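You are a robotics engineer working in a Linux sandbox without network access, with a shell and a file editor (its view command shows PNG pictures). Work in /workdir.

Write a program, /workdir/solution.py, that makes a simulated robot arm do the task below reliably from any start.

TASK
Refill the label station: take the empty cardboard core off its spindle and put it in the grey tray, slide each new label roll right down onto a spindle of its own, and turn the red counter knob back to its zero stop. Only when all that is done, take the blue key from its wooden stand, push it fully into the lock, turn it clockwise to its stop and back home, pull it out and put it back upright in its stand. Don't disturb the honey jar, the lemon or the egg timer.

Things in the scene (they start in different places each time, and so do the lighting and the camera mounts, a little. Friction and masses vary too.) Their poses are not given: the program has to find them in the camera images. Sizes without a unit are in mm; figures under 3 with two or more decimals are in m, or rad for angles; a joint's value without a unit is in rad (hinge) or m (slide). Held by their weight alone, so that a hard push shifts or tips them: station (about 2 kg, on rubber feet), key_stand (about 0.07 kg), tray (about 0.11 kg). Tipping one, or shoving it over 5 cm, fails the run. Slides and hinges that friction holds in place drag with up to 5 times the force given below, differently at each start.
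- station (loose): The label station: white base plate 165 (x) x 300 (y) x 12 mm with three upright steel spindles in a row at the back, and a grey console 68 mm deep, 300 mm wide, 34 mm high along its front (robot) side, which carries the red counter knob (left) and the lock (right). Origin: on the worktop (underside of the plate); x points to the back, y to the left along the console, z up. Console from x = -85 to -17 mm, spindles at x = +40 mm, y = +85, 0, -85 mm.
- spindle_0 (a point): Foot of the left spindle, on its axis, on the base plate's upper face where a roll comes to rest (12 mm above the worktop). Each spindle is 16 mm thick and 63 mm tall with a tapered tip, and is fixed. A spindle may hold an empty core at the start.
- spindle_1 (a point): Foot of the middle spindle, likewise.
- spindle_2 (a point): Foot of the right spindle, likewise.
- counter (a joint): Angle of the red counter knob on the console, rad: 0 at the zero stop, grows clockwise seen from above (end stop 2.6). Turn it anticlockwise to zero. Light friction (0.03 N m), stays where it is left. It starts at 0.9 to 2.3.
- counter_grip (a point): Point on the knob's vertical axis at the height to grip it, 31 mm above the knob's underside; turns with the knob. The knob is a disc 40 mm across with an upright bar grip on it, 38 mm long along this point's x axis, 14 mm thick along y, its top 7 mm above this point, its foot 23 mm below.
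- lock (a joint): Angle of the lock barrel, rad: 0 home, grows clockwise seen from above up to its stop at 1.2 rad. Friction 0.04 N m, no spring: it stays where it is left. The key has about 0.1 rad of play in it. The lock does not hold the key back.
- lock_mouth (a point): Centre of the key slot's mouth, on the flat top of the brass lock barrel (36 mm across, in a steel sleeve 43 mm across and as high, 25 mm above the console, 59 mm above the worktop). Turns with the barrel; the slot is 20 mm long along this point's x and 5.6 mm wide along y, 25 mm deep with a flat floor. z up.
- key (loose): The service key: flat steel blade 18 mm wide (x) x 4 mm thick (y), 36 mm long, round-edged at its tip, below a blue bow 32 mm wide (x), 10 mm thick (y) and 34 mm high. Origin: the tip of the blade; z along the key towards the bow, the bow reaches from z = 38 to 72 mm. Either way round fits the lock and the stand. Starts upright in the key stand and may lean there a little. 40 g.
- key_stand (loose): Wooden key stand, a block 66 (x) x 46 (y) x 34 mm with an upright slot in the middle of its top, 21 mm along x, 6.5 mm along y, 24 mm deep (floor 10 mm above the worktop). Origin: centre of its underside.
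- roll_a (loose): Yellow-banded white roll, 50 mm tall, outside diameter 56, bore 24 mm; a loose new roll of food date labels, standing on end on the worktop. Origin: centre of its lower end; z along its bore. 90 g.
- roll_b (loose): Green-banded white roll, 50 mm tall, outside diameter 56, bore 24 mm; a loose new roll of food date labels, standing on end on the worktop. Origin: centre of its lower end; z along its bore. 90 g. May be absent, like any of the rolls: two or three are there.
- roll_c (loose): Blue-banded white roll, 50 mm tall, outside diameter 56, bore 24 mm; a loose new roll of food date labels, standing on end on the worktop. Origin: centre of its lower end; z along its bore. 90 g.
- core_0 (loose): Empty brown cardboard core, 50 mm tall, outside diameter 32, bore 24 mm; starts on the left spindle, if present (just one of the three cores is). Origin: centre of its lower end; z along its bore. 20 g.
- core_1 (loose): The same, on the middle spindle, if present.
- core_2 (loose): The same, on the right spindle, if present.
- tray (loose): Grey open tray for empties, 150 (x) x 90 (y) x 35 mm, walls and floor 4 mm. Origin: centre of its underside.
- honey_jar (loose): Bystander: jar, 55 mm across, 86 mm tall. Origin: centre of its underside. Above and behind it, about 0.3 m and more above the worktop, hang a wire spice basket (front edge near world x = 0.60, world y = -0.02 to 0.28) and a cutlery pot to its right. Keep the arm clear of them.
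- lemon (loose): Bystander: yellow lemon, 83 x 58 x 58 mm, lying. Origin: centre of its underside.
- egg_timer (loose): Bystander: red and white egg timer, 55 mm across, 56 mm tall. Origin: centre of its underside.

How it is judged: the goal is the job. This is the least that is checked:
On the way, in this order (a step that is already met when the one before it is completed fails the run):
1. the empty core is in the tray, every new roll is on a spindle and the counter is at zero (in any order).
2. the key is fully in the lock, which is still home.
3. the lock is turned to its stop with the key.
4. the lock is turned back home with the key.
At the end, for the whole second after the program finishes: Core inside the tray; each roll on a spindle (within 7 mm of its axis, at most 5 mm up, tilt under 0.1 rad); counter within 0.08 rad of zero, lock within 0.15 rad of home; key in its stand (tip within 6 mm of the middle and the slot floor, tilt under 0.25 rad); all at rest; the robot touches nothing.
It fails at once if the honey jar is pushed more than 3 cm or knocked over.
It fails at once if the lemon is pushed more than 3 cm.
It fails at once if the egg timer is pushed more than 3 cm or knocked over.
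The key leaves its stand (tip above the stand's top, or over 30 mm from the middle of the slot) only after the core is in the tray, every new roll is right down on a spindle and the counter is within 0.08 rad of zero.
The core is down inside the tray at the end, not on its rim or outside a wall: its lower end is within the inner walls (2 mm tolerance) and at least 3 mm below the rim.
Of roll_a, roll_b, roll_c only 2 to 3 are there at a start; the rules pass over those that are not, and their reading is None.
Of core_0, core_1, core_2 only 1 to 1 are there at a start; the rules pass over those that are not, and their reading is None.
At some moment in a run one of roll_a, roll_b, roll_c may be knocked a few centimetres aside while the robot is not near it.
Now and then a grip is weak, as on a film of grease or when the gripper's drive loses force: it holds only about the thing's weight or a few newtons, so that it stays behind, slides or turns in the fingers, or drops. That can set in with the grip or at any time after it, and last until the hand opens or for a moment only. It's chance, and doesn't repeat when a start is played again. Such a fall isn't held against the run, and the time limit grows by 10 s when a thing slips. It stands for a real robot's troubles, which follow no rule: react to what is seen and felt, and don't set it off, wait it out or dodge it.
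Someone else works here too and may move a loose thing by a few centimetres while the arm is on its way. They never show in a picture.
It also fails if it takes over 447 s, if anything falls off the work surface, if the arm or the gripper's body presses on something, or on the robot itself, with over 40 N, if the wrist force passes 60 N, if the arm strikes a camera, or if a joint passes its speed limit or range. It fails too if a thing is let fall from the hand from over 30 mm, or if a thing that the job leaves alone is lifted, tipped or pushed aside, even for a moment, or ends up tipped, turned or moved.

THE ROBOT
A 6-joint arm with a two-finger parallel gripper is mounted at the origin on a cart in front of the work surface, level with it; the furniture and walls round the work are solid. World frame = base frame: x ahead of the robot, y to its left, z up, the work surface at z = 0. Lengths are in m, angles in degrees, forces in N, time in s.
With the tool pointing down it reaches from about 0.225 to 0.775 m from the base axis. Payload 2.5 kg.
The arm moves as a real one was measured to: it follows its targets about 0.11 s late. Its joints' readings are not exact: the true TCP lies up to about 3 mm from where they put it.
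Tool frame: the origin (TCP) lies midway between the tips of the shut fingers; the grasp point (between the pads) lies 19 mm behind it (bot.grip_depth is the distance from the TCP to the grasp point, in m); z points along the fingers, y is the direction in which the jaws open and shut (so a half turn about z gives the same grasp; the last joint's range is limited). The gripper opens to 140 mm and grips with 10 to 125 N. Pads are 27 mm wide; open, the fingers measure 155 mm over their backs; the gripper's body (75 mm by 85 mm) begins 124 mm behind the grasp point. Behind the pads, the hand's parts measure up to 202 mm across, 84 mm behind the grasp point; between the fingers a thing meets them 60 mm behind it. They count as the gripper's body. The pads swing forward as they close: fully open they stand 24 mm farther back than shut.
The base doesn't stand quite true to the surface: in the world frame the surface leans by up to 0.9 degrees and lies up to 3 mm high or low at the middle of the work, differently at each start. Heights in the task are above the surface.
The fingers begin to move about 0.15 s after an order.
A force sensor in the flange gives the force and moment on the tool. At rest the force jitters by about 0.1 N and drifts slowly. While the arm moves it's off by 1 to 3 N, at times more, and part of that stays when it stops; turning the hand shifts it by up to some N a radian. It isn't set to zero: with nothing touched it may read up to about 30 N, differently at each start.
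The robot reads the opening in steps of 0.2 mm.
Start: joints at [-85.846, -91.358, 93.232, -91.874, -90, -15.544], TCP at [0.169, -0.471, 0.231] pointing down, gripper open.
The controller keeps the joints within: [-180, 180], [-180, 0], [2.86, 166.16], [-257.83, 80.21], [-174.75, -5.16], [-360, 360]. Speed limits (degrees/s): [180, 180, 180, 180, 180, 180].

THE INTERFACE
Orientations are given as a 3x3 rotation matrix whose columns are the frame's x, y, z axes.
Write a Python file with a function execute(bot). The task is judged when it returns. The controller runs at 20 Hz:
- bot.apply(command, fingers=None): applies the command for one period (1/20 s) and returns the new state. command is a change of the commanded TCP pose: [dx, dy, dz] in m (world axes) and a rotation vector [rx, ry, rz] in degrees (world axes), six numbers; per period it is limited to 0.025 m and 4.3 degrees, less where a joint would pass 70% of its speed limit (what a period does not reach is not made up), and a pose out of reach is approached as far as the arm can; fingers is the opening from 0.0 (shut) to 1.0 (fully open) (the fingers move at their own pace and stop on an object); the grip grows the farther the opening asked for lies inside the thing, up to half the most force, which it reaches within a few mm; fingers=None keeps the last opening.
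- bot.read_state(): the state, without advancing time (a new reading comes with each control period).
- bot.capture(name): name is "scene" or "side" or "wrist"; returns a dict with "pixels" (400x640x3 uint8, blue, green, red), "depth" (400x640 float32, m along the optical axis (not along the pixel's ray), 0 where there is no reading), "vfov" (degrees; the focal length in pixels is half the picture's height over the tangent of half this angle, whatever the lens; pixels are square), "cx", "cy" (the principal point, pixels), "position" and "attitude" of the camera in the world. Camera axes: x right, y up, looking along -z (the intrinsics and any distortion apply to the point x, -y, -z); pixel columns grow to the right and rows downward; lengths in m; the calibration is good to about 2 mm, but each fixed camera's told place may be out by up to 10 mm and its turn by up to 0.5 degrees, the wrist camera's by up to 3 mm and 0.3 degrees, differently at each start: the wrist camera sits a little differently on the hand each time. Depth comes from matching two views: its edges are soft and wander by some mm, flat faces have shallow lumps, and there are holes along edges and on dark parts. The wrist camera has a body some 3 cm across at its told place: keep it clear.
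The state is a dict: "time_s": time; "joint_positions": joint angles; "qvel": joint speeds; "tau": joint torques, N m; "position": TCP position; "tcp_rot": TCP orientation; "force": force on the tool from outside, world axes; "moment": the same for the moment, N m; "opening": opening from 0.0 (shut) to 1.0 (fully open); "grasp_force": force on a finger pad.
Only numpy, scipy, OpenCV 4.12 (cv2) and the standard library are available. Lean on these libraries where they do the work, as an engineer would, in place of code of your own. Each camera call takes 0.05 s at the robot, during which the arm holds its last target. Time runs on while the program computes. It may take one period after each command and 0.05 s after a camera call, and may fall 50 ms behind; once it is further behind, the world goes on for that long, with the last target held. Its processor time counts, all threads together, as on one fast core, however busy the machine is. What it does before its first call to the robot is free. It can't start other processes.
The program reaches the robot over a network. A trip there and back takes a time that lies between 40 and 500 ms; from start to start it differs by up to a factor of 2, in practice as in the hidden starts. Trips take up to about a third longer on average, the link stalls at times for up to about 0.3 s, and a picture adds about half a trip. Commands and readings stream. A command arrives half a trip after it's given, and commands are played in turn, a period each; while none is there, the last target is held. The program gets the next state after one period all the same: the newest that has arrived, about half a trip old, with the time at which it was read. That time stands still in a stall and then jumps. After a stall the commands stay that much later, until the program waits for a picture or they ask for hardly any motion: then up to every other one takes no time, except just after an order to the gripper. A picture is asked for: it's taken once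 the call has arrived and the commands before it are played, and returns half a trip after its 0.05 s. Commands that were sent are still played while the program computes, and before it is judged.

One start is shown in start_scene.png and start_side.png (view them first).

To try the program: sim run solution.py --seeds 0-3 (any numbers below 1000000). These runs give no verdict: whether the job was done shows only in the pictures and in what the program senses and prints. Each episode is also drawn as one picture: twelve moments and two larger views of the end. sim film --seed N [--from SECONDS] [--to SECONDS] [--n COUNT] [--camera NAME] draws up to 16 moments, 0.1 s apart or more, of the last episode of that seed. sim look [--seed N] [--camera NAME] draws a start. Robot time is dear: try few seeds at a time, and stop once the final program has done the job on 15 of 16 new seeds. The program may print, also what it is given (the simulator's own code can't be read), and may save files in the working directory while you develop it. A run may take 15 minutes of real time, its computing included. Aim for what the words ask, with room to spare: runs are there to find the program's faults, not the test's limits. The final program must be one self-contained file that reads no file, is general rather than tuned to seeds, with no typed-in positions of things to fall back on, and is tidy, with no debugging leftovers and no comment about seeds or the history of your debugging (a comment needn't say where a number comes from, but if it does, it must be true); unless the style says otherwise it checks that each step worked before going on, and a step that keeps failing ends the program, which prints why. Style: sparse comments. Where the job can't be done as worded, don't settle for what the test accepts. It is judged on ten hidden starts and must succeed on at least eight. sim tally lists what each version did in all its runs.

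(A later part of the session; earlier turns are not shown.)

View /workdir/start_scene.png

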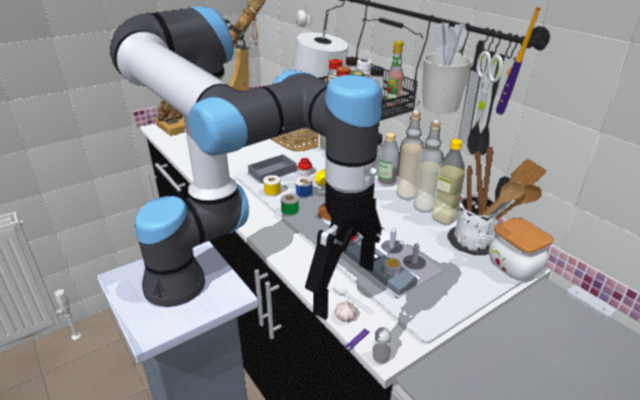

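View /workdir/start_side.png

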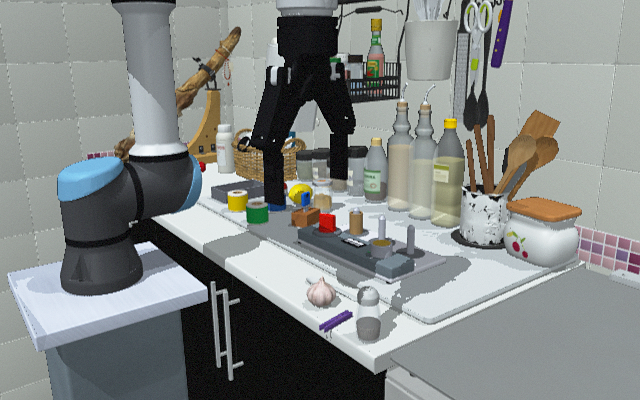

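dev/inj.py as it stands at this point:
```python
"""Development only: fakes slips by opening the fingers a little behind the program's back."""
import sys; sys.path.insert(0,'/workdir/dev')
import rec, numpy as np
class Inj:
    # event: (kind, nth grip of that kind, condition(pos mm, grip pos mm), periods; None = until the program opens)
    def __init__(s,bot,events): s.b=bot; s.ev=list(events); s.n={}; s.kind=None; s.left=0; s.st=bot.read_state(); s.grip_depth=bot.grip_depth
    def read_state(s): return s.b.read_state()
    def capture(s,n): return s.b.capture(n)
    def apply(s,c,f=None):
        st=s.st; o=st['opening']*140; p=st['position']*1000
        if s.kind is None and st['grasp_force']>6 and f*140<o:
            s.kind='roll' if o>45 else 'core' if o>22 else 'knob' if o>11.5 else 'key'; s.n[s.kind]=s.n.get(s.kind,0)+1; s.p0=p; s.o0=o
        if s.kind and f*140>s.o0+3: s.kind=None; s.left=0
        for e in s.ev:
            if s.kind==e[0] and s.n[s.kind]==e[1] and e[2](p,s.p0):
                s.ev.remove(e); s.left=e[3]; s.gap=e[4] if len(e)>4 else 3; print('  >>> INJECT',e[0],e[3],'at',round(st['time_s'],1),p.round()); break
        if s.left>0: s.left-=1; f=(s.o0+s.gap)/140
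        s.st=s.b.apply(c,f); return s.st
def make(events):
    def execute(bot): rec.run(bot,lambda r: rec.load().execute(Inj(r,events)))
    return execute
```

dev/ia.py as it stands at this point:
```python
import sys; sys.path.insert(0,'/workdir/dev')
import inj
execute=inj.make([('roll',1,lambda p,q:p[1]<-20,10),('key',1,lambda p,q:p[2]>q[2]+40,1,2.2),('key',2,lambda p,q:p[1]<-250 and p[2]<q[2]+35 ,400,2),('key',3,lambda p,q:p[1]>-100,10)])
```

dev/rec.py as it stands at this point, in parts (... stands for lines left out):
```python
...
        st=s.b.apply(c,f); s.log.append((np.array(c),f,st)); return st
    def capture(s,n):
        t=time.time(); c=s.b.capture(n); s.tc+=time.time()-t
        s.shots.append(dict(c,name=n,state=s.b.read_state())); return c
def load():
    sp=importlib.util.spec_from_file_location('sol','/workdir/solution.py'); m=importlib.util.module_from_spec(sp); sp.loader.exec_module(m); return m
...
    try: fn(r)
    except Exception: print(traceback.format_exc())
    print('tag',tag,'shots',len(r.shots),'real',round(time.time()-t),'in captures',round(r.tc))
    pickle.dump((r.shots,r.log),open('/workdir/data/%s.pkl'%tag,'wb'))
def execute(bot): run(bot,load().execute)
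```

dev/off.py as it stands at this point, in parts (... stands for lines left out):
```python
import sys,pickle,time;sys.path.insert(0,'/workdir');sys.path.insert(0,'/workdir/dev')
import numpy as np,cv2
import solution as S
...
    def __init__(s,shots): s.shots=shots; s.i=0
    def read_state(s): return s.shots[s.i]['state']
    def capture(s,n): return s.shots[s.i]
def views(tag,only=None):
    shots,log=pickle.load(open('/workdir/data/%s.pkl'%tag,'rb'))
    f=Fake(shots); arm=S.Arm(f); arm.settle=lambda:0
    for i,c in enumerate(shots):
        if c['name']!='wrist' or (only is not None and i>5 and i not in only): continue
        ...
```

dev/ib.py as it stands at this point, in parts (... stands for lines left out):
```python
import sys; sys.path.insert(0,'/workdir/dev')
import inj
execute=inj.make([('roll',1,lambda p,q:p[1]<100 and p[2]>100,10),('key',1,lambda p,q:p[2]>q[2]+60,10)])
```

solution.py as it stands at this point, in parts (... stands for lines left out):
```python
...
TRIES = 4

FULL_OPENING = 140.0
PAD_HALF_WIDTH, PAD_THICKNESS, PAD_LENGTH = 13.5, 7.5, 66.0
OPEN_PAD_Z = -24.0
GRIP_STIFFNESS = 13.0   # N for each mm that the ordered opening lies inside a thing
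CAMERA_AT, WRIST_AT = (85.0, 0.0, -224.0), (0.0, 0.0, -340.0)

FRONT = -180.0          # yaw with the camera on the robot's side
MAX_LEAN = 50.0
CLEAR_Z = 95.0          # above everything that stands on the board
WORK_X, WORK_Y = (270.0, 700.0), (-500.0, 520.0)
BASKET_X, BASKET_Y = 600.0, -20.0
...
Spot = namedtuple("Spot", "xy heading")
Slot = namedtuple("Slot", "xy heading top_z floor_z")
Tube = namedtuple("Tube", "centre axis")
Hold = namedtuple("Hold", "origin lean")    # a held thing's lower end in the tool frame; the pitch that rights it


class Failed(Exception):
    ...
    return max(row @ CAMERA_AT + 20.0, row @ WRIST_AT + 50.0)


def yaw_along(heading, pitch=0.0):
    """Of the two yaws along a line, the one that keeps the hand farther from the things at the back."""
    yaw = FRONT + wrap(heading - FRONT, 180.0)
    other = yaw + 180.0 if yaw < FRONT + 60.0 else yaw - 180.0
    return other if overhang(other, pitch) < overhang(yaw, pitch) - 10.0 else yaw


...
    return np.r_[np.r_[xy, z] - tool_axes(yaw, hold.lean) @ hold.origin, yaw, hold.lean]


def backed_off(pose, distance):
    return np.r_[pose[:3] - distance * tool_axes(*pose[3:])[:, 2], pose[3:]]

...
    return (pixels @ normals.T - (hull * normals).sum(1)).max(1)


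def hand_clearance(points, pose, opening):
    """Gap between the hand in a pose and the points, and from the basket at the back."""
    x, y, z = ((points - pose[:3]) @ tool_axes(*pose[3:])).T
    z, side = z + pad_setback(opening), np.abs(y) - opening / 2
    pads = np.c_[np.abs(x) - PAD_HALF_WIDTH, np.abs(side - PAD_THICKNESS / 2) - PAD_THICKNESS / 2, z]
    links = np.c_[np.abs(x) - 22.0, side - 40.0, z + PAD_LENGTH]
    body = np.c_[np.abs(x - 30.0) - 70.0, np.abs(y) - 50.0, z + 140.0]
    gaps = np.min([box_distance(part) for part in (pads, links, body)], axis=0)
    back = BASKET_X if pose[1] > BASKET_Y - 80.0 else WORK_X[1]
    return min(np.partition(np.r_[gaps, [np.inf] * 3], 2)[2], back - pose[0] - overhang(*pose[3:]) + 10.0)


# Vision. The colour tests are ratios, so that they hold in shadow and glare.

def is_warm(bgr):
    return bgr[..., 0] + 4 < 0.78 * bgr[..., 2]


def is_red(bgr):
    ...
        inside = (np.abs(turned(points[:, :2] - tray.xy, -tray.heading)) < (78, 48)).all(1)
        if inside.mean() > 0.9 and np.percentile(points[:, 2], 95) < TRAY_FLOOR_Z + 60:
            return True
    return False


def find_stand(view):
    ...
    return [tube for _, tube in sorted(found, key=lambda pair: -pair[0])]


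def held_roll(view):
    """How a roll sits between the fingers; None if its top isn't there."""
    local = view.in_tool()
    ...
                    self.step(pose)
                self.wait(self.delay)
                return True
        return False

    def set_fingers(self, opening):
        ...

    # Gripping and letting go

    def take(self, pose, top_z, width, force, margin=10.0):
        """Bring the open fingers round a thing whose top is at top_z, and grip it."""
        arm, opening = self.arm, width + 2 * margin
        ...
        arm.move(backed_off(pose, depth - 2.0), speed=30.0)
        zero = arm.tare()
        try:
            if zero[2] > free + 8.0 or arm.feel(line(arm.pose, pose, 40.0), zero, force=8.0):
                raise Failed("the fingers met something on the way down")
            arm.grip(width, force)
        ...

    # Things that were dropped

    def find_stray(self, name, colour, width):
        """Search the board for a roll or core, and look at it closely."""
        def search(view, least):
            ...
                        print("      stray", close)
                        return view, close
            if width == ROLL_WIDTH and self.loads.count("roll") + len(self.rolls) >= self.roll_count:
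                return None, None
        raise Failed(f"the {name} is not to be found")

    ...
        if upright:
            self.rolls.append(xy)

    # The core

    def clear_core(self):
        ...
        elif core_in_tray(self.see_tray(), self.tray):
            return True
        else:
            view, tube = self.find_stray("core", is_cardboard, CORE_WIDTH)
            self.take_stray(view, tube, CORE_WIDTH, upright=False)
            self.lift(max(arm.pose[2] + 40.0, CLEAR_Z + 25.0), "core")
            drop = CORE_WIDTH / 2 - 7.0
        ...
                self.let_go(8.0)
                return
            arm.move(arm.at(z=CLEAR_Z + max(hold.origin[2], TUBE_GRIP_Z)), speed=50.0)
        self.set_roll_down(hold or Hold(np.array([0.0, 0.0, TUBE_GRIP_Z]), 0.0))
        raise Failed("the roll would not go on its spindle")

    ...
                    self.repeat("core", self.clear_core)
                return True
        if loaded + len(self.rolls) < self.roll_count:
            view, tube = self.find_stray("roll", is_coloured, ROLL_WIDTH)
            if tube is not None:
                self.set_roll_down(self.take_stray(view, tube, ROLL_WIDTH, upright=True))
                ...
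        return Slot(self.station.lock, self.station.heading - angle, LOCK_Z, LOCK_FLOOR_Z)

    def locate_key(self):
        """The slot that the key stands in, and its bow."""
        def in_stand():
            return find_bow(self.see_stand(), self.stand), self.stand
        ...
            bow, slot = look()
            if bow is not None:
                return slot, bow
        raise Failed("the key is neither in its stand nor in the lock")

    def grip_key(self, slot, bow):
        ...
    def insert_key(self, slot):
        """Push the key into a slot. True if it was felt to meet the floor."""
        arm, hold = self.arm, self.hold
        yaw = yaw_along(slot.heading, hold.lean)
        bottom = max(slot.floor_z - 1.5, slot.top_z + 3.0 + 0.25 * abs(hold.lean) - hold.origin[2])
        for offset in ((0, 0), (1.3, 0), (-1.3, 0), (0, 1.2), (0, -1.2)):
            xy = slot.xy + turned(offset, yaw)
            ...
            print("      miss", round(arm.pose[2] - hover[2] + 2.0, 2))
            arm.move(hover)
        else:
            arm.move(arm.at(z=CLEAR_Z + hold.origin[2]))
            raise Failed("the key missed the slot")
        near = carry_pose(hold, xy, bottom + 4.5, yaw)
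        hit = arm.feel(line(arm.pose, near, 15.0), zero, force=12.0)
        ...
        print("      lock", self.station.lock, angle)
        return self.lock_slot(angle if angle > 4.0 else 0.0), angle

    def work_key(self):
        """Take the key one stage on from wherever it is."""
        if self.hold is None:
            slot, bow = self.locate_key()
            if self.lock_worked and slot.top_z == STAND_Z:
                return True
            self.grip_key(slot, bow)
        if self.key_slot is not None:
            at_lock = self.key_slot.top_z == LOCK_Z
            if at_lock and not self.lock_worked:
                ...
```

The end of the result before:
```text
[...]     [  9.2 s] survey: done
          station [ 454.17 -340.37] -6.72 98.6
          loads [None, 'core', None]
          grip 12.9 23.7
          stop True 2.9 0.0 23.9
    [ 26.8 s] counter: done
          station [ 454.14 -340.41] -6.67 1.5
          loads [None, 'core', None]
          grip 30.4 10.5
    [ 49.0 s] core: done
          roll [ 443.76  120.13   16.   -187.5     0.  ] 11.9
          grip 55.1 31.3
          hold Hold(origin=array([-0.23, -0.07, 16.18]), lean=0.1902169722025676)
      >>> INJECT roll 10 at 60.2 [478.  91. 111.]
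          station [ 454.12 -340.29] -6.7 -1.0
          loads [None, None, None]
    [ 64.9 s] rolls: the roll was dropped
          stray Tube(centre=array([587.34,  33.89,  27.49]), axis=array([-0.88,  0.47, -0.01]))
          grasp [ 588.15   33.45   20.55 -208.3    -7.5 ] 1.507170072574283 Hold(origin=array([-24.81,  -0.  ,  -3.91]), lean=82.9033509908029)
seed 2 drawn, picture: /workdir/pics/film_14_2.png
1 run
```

```bash
cd /workdir; sim film --seed 2 --from 75 --to 77.2 --n 4 --camera side; ls -t pics | head -3; ls -la data
```

View /workdir/pics/film_14_2.png

View /workdir/pics/film_13_1.png

```text
picture: /workdir/pics/part_0_2.png
part_0_2.png
film_13_1.png
film_14_2.png
total 445984
drwxr-xr-x 2 agent agent     4096 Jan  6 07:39 .
drwxr-xr-x 5 agent agent     4096 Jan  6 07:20 ..
-rw-r--r-- 1 agent agent 28328222 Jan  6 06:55 0647_236.pkl
-rw-r--r-- 1 agent agent 37968433 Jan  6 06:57 0647_386.pkl
-rw-r--r-- 1 agent agent 41386404 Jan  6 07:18 0711_473.pkl
-rw-r--r-- 1 agent agent 41453587 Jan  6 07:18 0711_492.pkl
-rw-r--r-- 1 agent agent 41422292 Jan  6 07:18 0711_625.pkl
-rw-r--r-- 1 agent agent 41310025 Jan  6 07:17 0711_904.pkl
-rw-r--r-- 1 agent agent 49819016 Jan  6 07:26 0720_236.pkl
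-rw-r--r-- 1 agent agent 40671570 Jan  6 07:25 0720_386.pkl
-rw-r--r-- 1 agent agent 67108864 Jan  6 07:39 0732_236.pkl
-rw-r--r-- 1 agent agent  5377785 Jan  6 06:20 p0.pkl
-rw-r--r-- 1 agent agent 30900478 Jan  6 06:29 p1_322353.pkl
-rw-r--r-- 1 agent agent 30900478 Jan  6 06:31 s3.pkl
```

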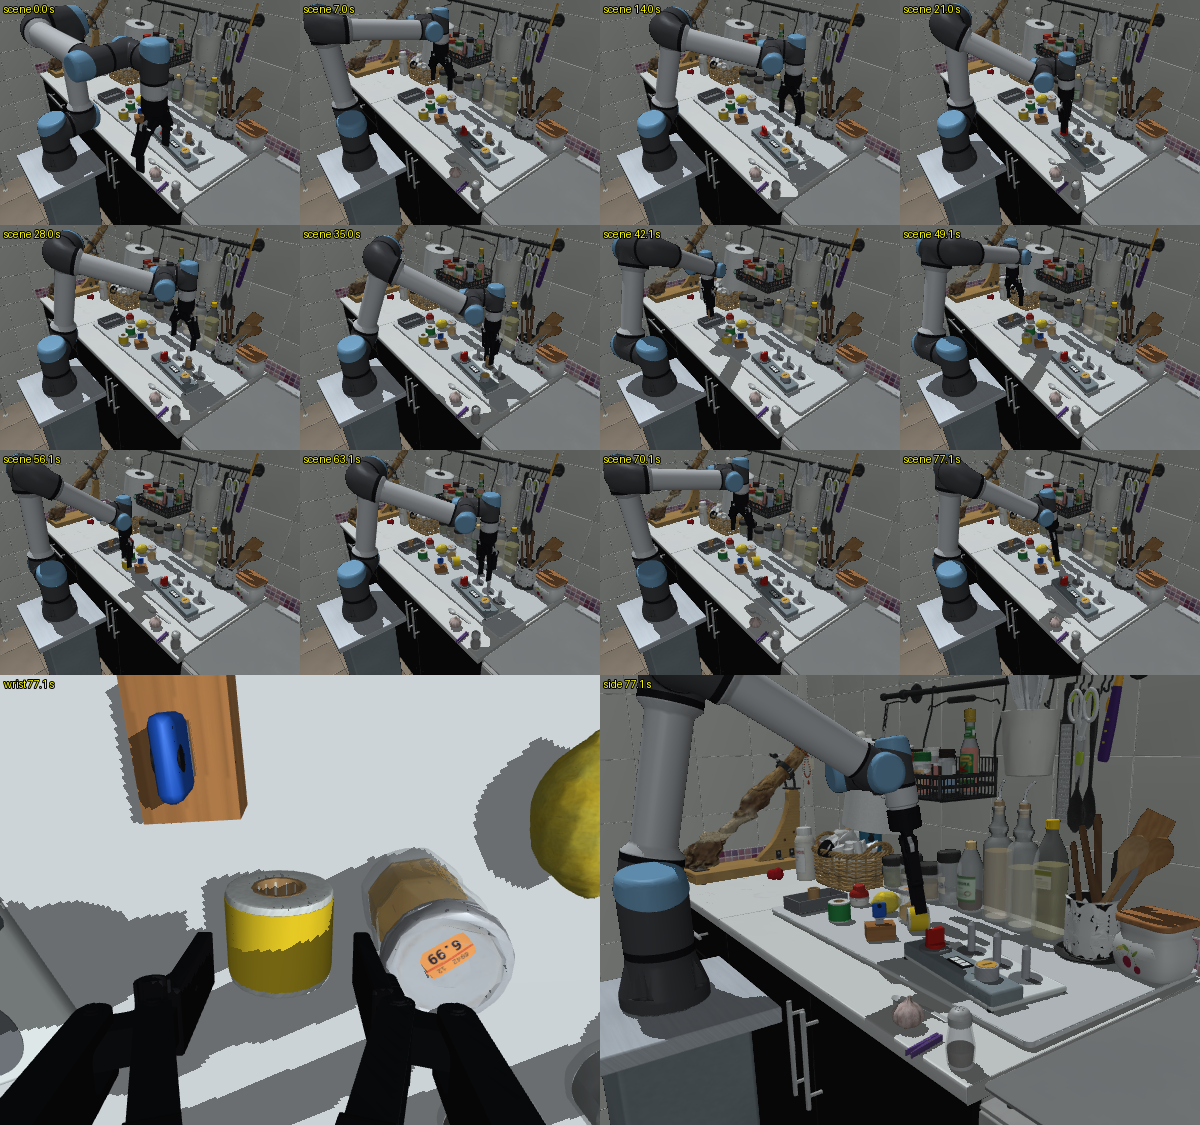

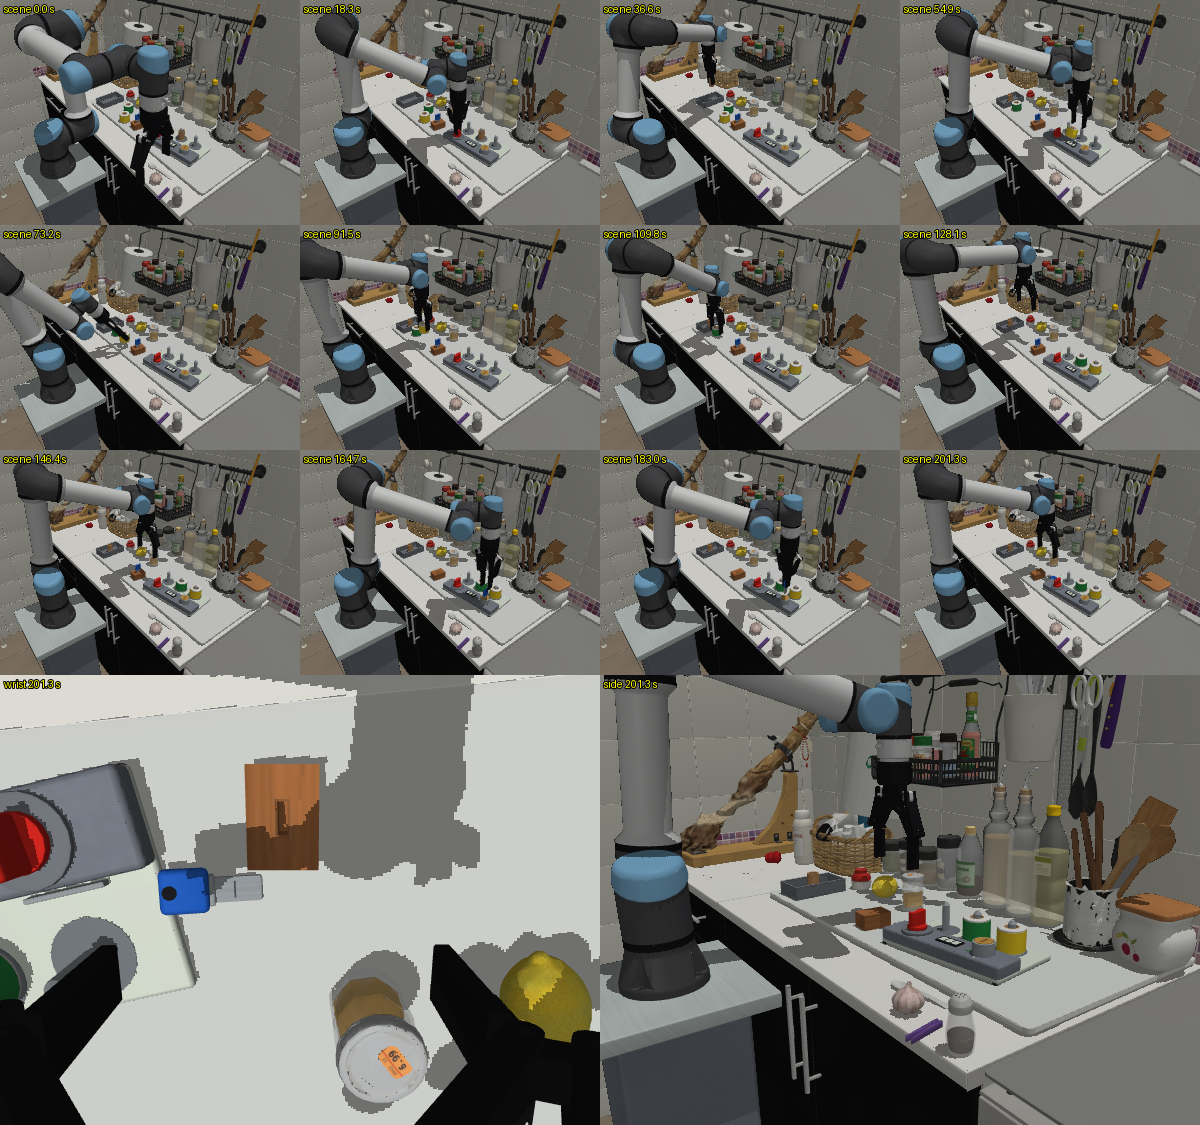

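```bash
cd /workdir; rm data/0732_236.pkl data/p1_322353.pkl; python3 - <<'E'
s=open('solution.py').read()
def rep(a,b,n=1):
    global s
    assert s.count(a)==n,(a,s.count(a))
    s=s.replace(a,b)
def between(a,b,new):
    global s
    i=s.index(a);j=s.index(b,i);s=s[:i]+new+s[j:]
rep('''Hold = namedtuple("Hold", "origin lean")    # a held thing's lower end in the tool frame; the pitch that rights it
''','''LooseKey = namedtuple("LooseKey", "centre axis normal")     # the bow's centre, towards the tip, out of its face
# A held thing: its lower end in the tool frame, the pitch that rights it, and its heading then less the yaw.
Hold = namedtuple("Hold", "origin lean twist", defaults=[0.0])
''')
rep('PAD_LENGTH = 13.5, 7.5, 66.0','PAD_LENGTH = 13.5, 7.5, 48.0')
rep('''def yaw_along(heading''','''def in_range(yaw):
    """The same yaw within the last joint's reach."""
    return wrap(yaw + 120.0) - 120.0


def yaw_along(heading''')
rep('''    other = yaw + 180.0 if yaw < FRONT + 60.0 else yaw - 180.0
''','''    other = in_range(yaw + 180.0)
''')
rep('''def backed_off(pose''','''def lean_of(up):
    """The pitch that brings a direction of the tool frame upright."""
    return heading_of((-up[2], up[0]))


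def lying_hold(centre, lean, height):
    """The hold that lays a thing on its side, with the point `centre` of the tool frame `height` above the board."""
    pitch = wrap(lean + 90.0, 180.0)
    return Hold(centre - height * tool_axes(0.0, pitch)[2], pitch)


def backed_off(pose''')
between('def hand_clearance','# Vision','''def hand_clearance(points, pose, opening):
    """Gap between the hand in a pose and the points, the things at the back and the arm's own shoulder."""
    axes = tool_axes(*pose[3:])
    x, y, z = ((points - pose[:3]) @ axes).T
    z, side = z + pad_setback(opening), np.abs(y) - opening / 2
    pads = np.c_[np.abs(x) - PAD_HALF_WIDTH, np.abs(side - PAD_THICKNESS / 2) - PAD_THICKNESS / 2, z]
    knuckles = np.c_[np.abs(x) - 16.0, side - 22.0, z + PAD_LENGTH]
    links = np.c_[np.abs(x) - 22.0, side - 38.0, z + PAD_LENGTH + 14.0]
    body = np.c_[np.abs(x - 30.0) - 70.0, np.abs(y) - 50.0, z + 140.0]
    gaps = np.min([box_distance(part) for part in (pads, knuckles, links, body)], axis=0)
    wrist = pose[:3] + axes @ WRIST_AT
    back = BASKET_X if max(pose[1], wrist[1]) > BASKET_Y - 80.0 else WORK_X[1]
    return min(np.partition(np.r_[gaps, [np.inf] * 3], 2)[2], back - pose[0] - overhang(*pose[3:]),
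               np.hypot(*wrist[:2]) - MIN_WRIST_RADIUS)


''')
rep('''FRONT = -180.0 ''','''MIN_WRIST_RADIUS = 265.0

FRONT = -180.0 ''')
rep('''(0.0, 0.0, -340.0)

MIN''','''(0.0, 0.0, -340.0)
MIN''')
rep('''def held_roll(view):''','''def find_loose_keys(view):
    """The key by the broad faces of its bow and blade, lying about or held across its width."""
    cloud = view.xyz[view.flat]
    step = (BOW_THICKNESS - 4.0) / 2

    def plane(points):
        middle = points.mean(0)
        normal = np.linalg.svd(points - middle, full_matrices=False)[2][2]
        return middle, normal * np.sign(normal @ (view.eye - middle))

    found = []
    for bow in view.blobs(is_blue(view.bgr) & view.flat, 450, 1500):
        middle, normal = plane(bow)
        for band in (2.0, 1.0, 0.8):
            face = bow[np.abs((bow - middle) @ normal) < band]
            middle, normal = plane(face if len(face) > 50 else bow)
        frame = Rotation.align_vectors([normal], [[0, 0, 1]])[0].as_matrix()
        xy, sides, angle = cv2.minAreaRect(((bow - middle) @ frame)[:, :2].astype(np.float32))
        if min(sides) < 24 or max(sides) > 42:
            continue
        centre = middle + frame @ (*xy, 0.0)
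        near = cloud[np.linalg.norm(cloud - centre, axis=1) < 60]
        local = (near - centre) @ frame
        level = np.abs(local[:, 2] + step) < 2.2

        def strip(heading, inner, outer):
            x, y = turned(local[:, :2], -heading).T
            return level & (x > 26) & (x < 52) & (np.abs(y) >= inner) & (np.abs(y) < outer)

        heading = max(angle + np.arange(0, 360, 90), key=lambda h: strip(h, 0, 9).sum() - strip(h, 13, 22).sum())
        blade = near[strip(heading, 0, 12)]
        if len(blade) < 0.2 * len(face) or strip(heading, 13, 22).sum() > 0.6 * len(blade):
            continue
        middle, normal = plane(np.vstack([face, blade + step * normal]))
        centre -= ((centre - middle) @ normal + BOW_THICKNESS / 2) * normal
        axis = np.cross(normal, np.cross(blade.mean(0) - centre, normal))
        found.append(LooseKey(centre, axis / np.linalg.norm(axis), normal))
    return found


def held_across(view):
    """How the key sits between fingers that hold it across its width; None if it isn't there."""
    for key in find_loose_keys(view):
        if np.linalg.norm(key.centre - view.tcp) < 40:
            tip = (key.centre + (KEY_LENGTH - BOW_HEIGHT / 2) * key.axis - view.tcp) @ view.tool
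            lean = lean_of(-key.axis @ view.tool)
            return Hold(tip, lean, heading_of(tool_axes(0.0, lean) @ (key.normal @ view.tool)) + 90.0)
    return None


def held_roll(view):''')
rep('def take(self, pose, top_z, width, force, margin=10.0):','def take(self, pose, top_z, width, force, margin=10.0, speed=40.0):')
rep('arm.feel(line(arm.pose, pose, 40.0), zero, force=8.0)','arm.feel(line(arm.pose, pose, speed), zero, force=7.0)')
between('    def find_stray(self','    # The core','''    def find_stray(self, name, find, enough=lambda: False):
        """Search the board for a dropped thing and look at it closely. The thing, and the points round it."""
        for x, y in [(x, y) for x in (SURVEY_X, SURVEY_X - 90.0) for y in SURVEY_YS]:
            wide = self.overlook(y, x)
            if enough():
                return None, None
            for guess in find(wide, 0.7):
                view = self.look_at(guess.centre[:2], max(115.0, guess.centre[2] + 70.0), ahead=60.0)
                for thing in find(view, 0.82):
                    if np.linalg.norm(thing.centre - guess.centre) < 60:
                        print("      stray", thing)
                        return thing, view.solids(), wide.solids()
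        raise Failed(f"the {name} is not to be found")

    def tube_finder(self, colour, width):
        def find(view, least):
            known = [self.station.lock, self.stand.xy, *find_rolls(view)]
            known += [xy for xy, load in zip(self.station.spindles, self.loads) if load == "roll"]
            return find_tubes(view, colour, width, known, least)
        return find

    def take_tube(self, tube, cloud, width, upright):
        """Grip a tube however it lies; if it is to be set upright, where possible with the hand tilted half way."""
        axis = tube.axis * (1 if tube.axis[2] >= 0 else -1)
        tilt, heading = np.degrees(np.arccos(axis[2])), heading_of(axis)
        cloud = cloud[tube_distance(cloud, tube, width) > 4.0]

        def hold_of(pose):
            axes = tool_axes(*pose[3:])
            up = axis @ axes * (1 if axis @ axes[:, 2] < 0 else -1)
            return Hold((tube.centre - pose[:3]) @ axes - up * TUBE_LENGTH / 2, lean_of(up) if abs(up[1]) < 0.5 else 90.0)

        def effort(pose):
            lean = abs(hold_of(pose).lean) if upright else 0.0
            off_centre = np.linalg.norm(backed_off(pose, 7.0)[:3] - tube.centre)
            return 0.03 * (abs(pose[4]) + lean) + 6.0 * (lean > MAX_LEAN) + 0.2 * off_centre + 0.005 * abs(pose[3] - FRONT)

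        def grasps(yaws, shifts):
            return [backed_off(np.r_[tube.centre + shift * axis, in_range(yaw), pitch], -7.0)
                    for yaw in yaws for pitch in np.arange(-45.0, 46.0, 7.5) for shift in shifts]

        across = grasps(range(0, 360, 20), [0]) if tilt < 12 else grasps([heading, heading + 180], [-12, 0, 12])
        by_ends = grasps([heading - 90, heading + 90], [0])
        for poses, span in [(across, width), (by_ends, TUBE_LENGTH)][:1 + (tilt > 75)]:
            pose, gap = self.roomiest(poses, cloud, span + 12.0, effort)
            print("      grasp", pose, gap, hold_of(pose))
            if gap > 1.0:
                top_z = tube.centre[2] + axis[2] * TUBE_LENGTH / 2 + np.sin(np.radians(tilt)) * width / 2
                self.take(pose, top_z + abs(np.sin(np.radians(pose[4]))) * PAD_HALF_WIDTH, span - 0.7, 15.0, 6.5, 5.0)
                return hold_of(pose)
        raise Failed("there is no room for the fingers")

    def set_down(self, name, hold, yaws, radius):
        """Put the thing in the hand on the board, about where the last roll was taken from. The place."""
        arm = self.arm
        self.lift(max(arm.pose[2] + 40.0, CLEAR_Z + 35.0), name)
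        cloud = self.look_at(self.roll_place, 160.0, ahead=90.0, carrying=True).solids()
        if not arm.holding:
            raise Failed(f"the {name} was dropped")
        steps = np.arange(-60.0, 61.0, 10.0)
        places = [xy for xy in self.roll_place + [(x, y) for x in steps for y in steps] if xy[0] < BASKET_X - 80.0]
        room = np.sort(cdist(places, cloud[np.abs(cloud[:, 2]) > 3.5][::3, :2]), axis=1)[:, 2]
        best = np.argmax(np.minimum(room, radius + 25.0) - 0.15 * np.linalg.norm(places - self.roll_place, axis=1))
        if room[best] < radius + 3.0:
            raise Stopped(f"there is no free place to set the {name} down")
        xy = places[best]
        pose, gap = self.roomiest([carry_pose(hold, xy, 0.0, yaw) for yaw in yaws], cloud[cloud[:, 2] > 3.5],
                                  arm.opening + 10.0, lambda p: 0.01 * abs(p[3] - FRONT))
        print("      set down", xy, room[best], pose, gap)
        self.travel(carry_pose(hold, xy, 35.0, pose[3]))
        self.lower(hold, xy, -2.0, pose[3], slow=14.0)
        self.let_go()
        return xy

    def stand_roll(self, hold):
        yaws = [yaw_along(heading, hold.lean) for heading in np.arange(-90.0, 90.0, 15.0)]
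        self.rolls.append(self.set_down("roll", hold, yaws, ROLL_WIDTH / 2))

    def recover_roll(self):
        """Stand a dropped roll up, or failing that lay it where there is room to."""
        tube, cloud = self.find_stray("roll", self.tube_finder(is_coloured, ROLL_WIDTH),
                                      lambda: self.loads.count("roll") + len(self.rolls) >= self.roll_count)
        if tube is None:
            return
        hold, pose = self.take_tube(tube, cloud, ROLL_WIDTH, upright=True), self.arm.pose
        if abs(hold.lean) <= MAX_LEAN:
            self.stand_roll(hold)
        else:
            centre = (tube.centre - pose[:3]) @ tool_axes(*pose[3:])
            yaw = yaw_along(pose[3] + LAID_HEADING - heading_of(tube.axis))
            self.set_down("roll", lying_hold(centre, hold.lean, ROLL_WIDTH / 2), [yaw], 0.7 * ROLL_WIDTH)
        self.inspect()

    def recover_key(self):
        """Put a dropped key back in its stand with the hand tilted, or failing that lay it where there is room to."""
        arm = self.arm
        key, cloud = self.find_stray("key", lambda view, least: find_loose_keys(view))
        heading, middle = heading_of(key.axis), key.centre + (KEY_LENGTH - BOW_HEIGHT) / 2 * key.axis
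        x, y, z = ((cloud - middle) @ np.c_[key.axis, np.cross(key.normal, key.axis), key.normal]).T
        cloud = cloud[(z > -3.0) & ((np.abs(x) > KEY_LENGTH / 2 + 3) | (np.abs(y) > BOW_WIDTH / 2 + 3) | (z > 8.0))]

        def grasp(yaw, pitch):
            """With the pads' lowest corners just above what the bow lies on."""
            corner = np.clip(pitch / 10.0, -1, 1) * PAD_HALF_WIDTH * tool_axes(yaw, pitch)[:, 0]
            return np.r_[key.centre - 4.0 * key.normal + corner, in_range(yaw), pitch]

        def lean(pose):
            return lean_of(-key.axis @ tool_axes(*pose[3:]))

        poses = [grasp(heading, pitch) for pitch in (-15, 0, 15, 30, 45)] + [grasp(heading + 180, p) for p in (-15, 0, 15)]
        pose, gap = self.roomiest(poses, cloud, BOW_WIDTH + 12.0, lambda p: 0.03 * abs(p[4]) + 6 * (abs(lean(p)) > MAX_LEAN))
        print("      grasp", pose, gap, lean(pose))
        if gap < 1.0 or abs(np.cross(key.normal, key.axis)[2]) > 0.4:
            raise Failed("the key lies where the fingers can't get at it")
        self.take(pose, pose[2] + 12.0, BOW_WIDTH, 22.0, 6.0, 3.0)
        if abs(lean(pose)) > MAX_LEAN:
            hold = lying_hold((middle - pose[:3]) @ tool_axes(*pose[3:]), lean(pose), BOW_THICKNESS / 2)
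            self.set_down("key", hold, [in_range(pose[3] + LAID_HEADING - heading)], KEY_LENGTH / 2)
            return
        self.lift(CLEAR_Z + 50.0, "key")
        self.hold = Hold(np.array([0.0, 0.0, KEY_GRIP_Z]), lean(pose), 90.0)
        self.travel(np.r_[self.stand.xy, arm.pose[2], yaw_along(self.stand.heading + 90.0, lean(pose)), lean(pose)])

''')
rep('return thing, view.solids(), wide.solids()','''far = wide.solids()
                        far = far[np.linalg.norm(far - thing.centre, axis=1) > 45]
                        return thing, np.vstack([view.solids(), far])''')
rep('''            view, tube = self.find_stray("core", is_cardboard, CORE_WIDTH)
            self.take_stray(view, tube, CORE_WIDTH, upright=False)''','''            tube, cloud = self.find_stray("core", self.tube_finder(is_cardboard, CORE_WIDTH))
            self.take_tube(tube, cloud, CORE_WIDTH, upright=False)''')
rep('self.set_roll_down(hold or','self.stand_roll(hold or')
between('            view, tube = self.find_stray("roll"','            return False\n        if None not in','            self.recover_roll()\n')
rep('MAX_LEAN = 50.0\n','MAX_LEAN = 50.0         # of the hand, when it sets a thing upright\nLAID_HEADING = -75.0    # for a thing laid down, so that the hand can then tilt along it\n')
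rep('''        raise Failed("the key is neither in its stand nor in the lock")''','''        return None, None''')
rep('''"""The slot that the key stands in, and its bow."""''','''"""The slot that the key stands in and its bow, if it does."""''')
rep('''            slot, bow = self.locate_key()
''','''            slot, bow = self.locate_key()
            if slot is None:
                self.recover_key()
                return False
''')
rep('''        if self.hold is None:
            slot, bow''','''        if self.hold is not None and self.hold.twist:
            self.restand_key()
        if self.hold is None:
            slot, bow''')
rep('''    def work_key(self):''','''    def restand_key(self):
        """Put the key, held across its width above the stand, back in the stand."""
        view = self.arm.look()
        hold, stand = held_across(view), find_stand(view)
        print("      across", hold, stand)
        if not self.arm.holding:
            self.hold = None
            raise Failed("the key slipped out of the fingers")
        self.hold, self.stand = hold or self.hold, stand or self.stand
        if hold is None:
            raise Failed("the key is not to be seen in the fingers")
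        self.insert_key(self.stand)
        self.release_key()

    def work_key(self):''')
rep('''        yaw = yaw_along(slot.heading, hold.lean)
        bottom = max(slot.floor_z - 1.5, slot.top_z + 3.0 + 0.25 * abs(hold.lean) - hold.origin[2])''','''        yaw = yaw_along(slot.heading - hold.twist, hold.lean)
        axes = tool_axes(yaw, hold.lean)
        free_blade = -axes[2] @ hold.origin - PAD_HALF_WIDTH * abs(axes[2, 0])
        bottom = max(slot.floor_z - 1.5, slot.top_z + 3.0 - free_blade)''')
rep('''            arm.move(arm.at(z=CLEAR_Z + hold.origin[2]))
            raise''','''            arm.move(carry_pose(hold, slot.xy, CLEAR_Z, yaw))
            raise''')
open('solution.py','w').write(s)
r=open('dev/rec.py').read()
r=r.replace("s.shots.append(dict(c,name=n,state=s.b.read_state()))","s.shots.append(dict(c,name=n,state=s.b.read_state()))").replace("    pickle.dump(","    for c in r.shots:\n        c['depth']=cv2.imencode('.png',(np.clip(c['depth'],0,3)*20000).astype(np.uint16),[16,1])[1]; c['pixels']=cv2.imencode('.png',c['pixels'],[16,1])[1]\n    pickle.dump(").replace("import sys,","import cv2, sys,")
open('dev/rec.py','w').write(r)
o=open('dev/off.py').read()
o=o.replace("def views(tag,only=None):\n    shots,log=pickle.load(open('/workdir/data/%s.pkl'%tag,'rb'))","def load(tag):\n    shots,log=pickle.load(open('/workdir/data/%s.pkl'%tag,'rb'))\n    for c in shots:\n        if c['depth'].dtype==np.uint8: c['depth']=cv2.imdecode(c['depth'],-1).astype('f')/20000; c['pixels']=cv2.imdecode(c['pixels'],-1)\n    return shots,log\ndef views(tag,only=None):\n    shots,log=load(tag)")
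o=o.replace("arm.settle=lambda:0","arm.settle=lambda:0; arm.arrived=lambda:True")
open('dev/off.py','w').write(o)
E
cat > dev/ia.py <<'E'
import sys; sys.path.insert(0,'/workdir/dev')
import inj
execute=inj.make([('key',1,lambda p,q:p[1]<10 and p[2]>130,10)])
E
cat > dev/ib.py <<'E'
import sys; sys.path.insert(0,'/workdir/dev')
import inj
execute=inj.make([('roll',1,lambda p,q:p[1]<100 and p[2]>100,10),('key',1,lambda p,q:p[2]>q[2]+60,10)])
E
python3 - <<'E'
import sys; sys.path.insert(0,'/workdir/dev')
from off import *
for t in ('0711_492','0711_904'):
    print([ (i,k) for i,a,v in views(t) for k in S.find_loose_keys(v)])
E
(sim run dev/ia.py --seeds 1 > a.log 2>&1 &  sim run dev/ib.py --seeds 2 > b.log 2>&1; wait); grep -v "station\|loads\|blade" a.log b.log -h
```

```text
[]
[]
seed 1: ran (154.7 s, 8.1 s of it while the program computed)
  peaks (forces smoothed over 0.04 s; joint_speed as a share of its limit): {'wrist_N': 10.74, 'joint_speed': 0.57}; upsets: ['roll_b knocked at 44.1 s']
  printed:
           [[-0.22, -2.83, -0.9], [-0.06, -2.85, -0.83], [-0.4, -2.84, -0.85]] 0.47 [array([439.08, 126.47]), array([511.92, 196.86])] Spot(xy=array([484.49, 366.87]), heading=2.659163236618042) Slot(xy=array([463.55,  32.69]), heading=175.2417143867154, top_z=34.0, floor_z=10.0)
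    [  8.2 s] survey: done
          grip 12.9 24.0
          stop True 3.5 0.0 25.4
    [ 25.1 s] counter: done
          grip 30.4 10.3
    [ 44.4 s] core: done
          roll [ 437.89  126.12   16.   -172.5     0.  ] 15.0
          grip 54.8 19.7
          hold Hold(origin=array([-0.17,  0.05, 16.53]), lean=0.1718960606018371, twist=0.0)
          hold Hold(origin=array([-0.15,  0.08, 16.57]), lean=0.18962713964182132, twist=0.0)
          seat 11.8
          roll [ 468.81  260.52   16.   -172.5     0.  ] 14.0
          grip 55.1 29.2
          hold Hold(origin=array([-0.16,  0.06, 16.62]), lean=0.1358799761931836, twist=0.0)
          hold Hold(origin=array([-0.2 ,  0.07, 16.6 ]), lean=0.22580494660484626, twist=0.0)
          seat 12.1
    [ 89.5 s] rolls: done
          grip 9.3 20.8
          key Hold(origin=array([-0.24,  0.  , 41.32]), lean=0.2149633973046282, twist=0.0)
      >>> INJECT key 10 at 99.7 [511.   4. 137.]
    [101.6 s] key: the key slipped out of the fingers
          stray LooseKey(centre=array([ 524.52, -188.25,   31.3 ]), axis=array([0.51, 0.86, 0.02]), normal=array([-0.75,  0.43,  0.49]))
          grasp [ 532.37 -181.75   38.87   59.55   45.  ] 1.2226195327319278 -46.00277552833248
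    [109.8 s] key: the key lies where the fingers can't get at it
          stray LooseKey(centre=array([ 523.96, -188.75,   30.62]), axis=array([-0.51, -0.86,  0.06]), normal=array([-0.73,  0.47,  0.49]))
          grasp [ 533.57 -179.43   32.16 -120.78  -15.  ] 2.6968088561040133 -108.58061616859646
    [121.1 s] key: the key lies where the fingers can't get at it
          stray LooseKey(centre=array([ 524.09, -187.87,   30.63]), axis=array([0.52, 0.86, 0.02]), normal=array([-0.75,  0.44,  0.5 ]))
          grasp [ 532.02 -181.48   38.19   58.79   45.  ] 1.1556095942887747 -46.03370129589483
    [129.6 s] key: the key lies where the fingers can't get at it
          stray LooseKey(centre=array([ 523.86, -188.76,   30.63]), axis=array([0.51, 0.86, 0.03]), normal=array([-0.75,  0.43,  0.5 ]))
          grasp [ 531.73 -182.24   38.19   59.51   45.  ] 1.1023223683430246 -46.61787959928334
    [141.2 s] key: the key lies where the fingers can't get at it
          stray LooseKey(centre=array([ 524.13, -188.34,   30.46]), axis=array([-0.51, -0.86,  0.07]), normal=array([-0.73,  0.47,  0.49]))
          grasp [ 533.7  -179.     32.   -120.58  -15.  ] 2.6220791796774705 -108.8304338813774
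    [152.3 s] key: the key lies where the fingers can't get at it
    [152.3 s] stopped: key keeps failing
    tag 0742_236 shots 42 real 376 in captures 90
seed 1 drawn, picture: /workdir/pics/film_15_1.png
1 run
seed 2: stopped at 92.31 s: the arm or the gripper's body pressed on something with over 40 N (gripper body on spice_basket_c0) (92.31 s, 5.45 s of it while the program computed)
  peaks (forces smoothed over 0.04 s; joint_speed as a share of its limit): {'wrist_N': 45.26, 'joint_speed': 0.57}; upsets: ['roll_a was moved 19 mm at 37.7 s', 'roll_b knocked at 61.7 s']
  printed:
           [[-1.12, -0.14, 0.09], [-1.08, -0.19, -0.04], [-1.1, -0.15, 0.06]] 0.6 [array([427.44, 129.06]), array([510.94, 184.12])] Spot(xy=array([492.21, 374.68]), heading=2.739792823791504) Slot(xy=array([485.58,  41.78]), heading=154.67309842057713, top_z=34.0, floor_z=10.0)
    [  9.2 s] survey: done
          grip 12.9 23.7
          stop True 3.1 0.0 23.9
    [ 27.2 s] counter: done
          grip 30.4 10.5
    [ 49.4 s] core: done
          roll [ 443.73  120.13   16.   -187.5     0.  ] 11.9
          grip 55.1 31.3
          hold Hold(origin=array([-0.29, -0.06, 16.16]), lean=0.22825568833522167, twist=0.0)
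      >>> INJECT roll 10 at 60.9 [468.  99. 111.]
    [ 65.7 s] rolls: the roll was dropped
          stray Tube(centre=array([584.12,  51.9 ,  27.58]), axis=array([ 0.93, -0.38,  0.01]))
          grasp [ 588.7    50.03   22.63 -202.24  -45.  ] -6.365367504232138 Hold(origin=array([-17.79,  -0.  ,  10.56]), lean=45.37510102848659, twist=0.0)
          grasp [ 585.13   54.38   21.11 -112.24  -22.5 ] 6.395530447065951 Hold(origin=array([ 0.06, 25.  , -6.85]), lean=90.0, twist=0.0)
          grip 49.1 26.5
seed 2 drawn, picture: /workdir/pics/film_16_2.png
1 run
```

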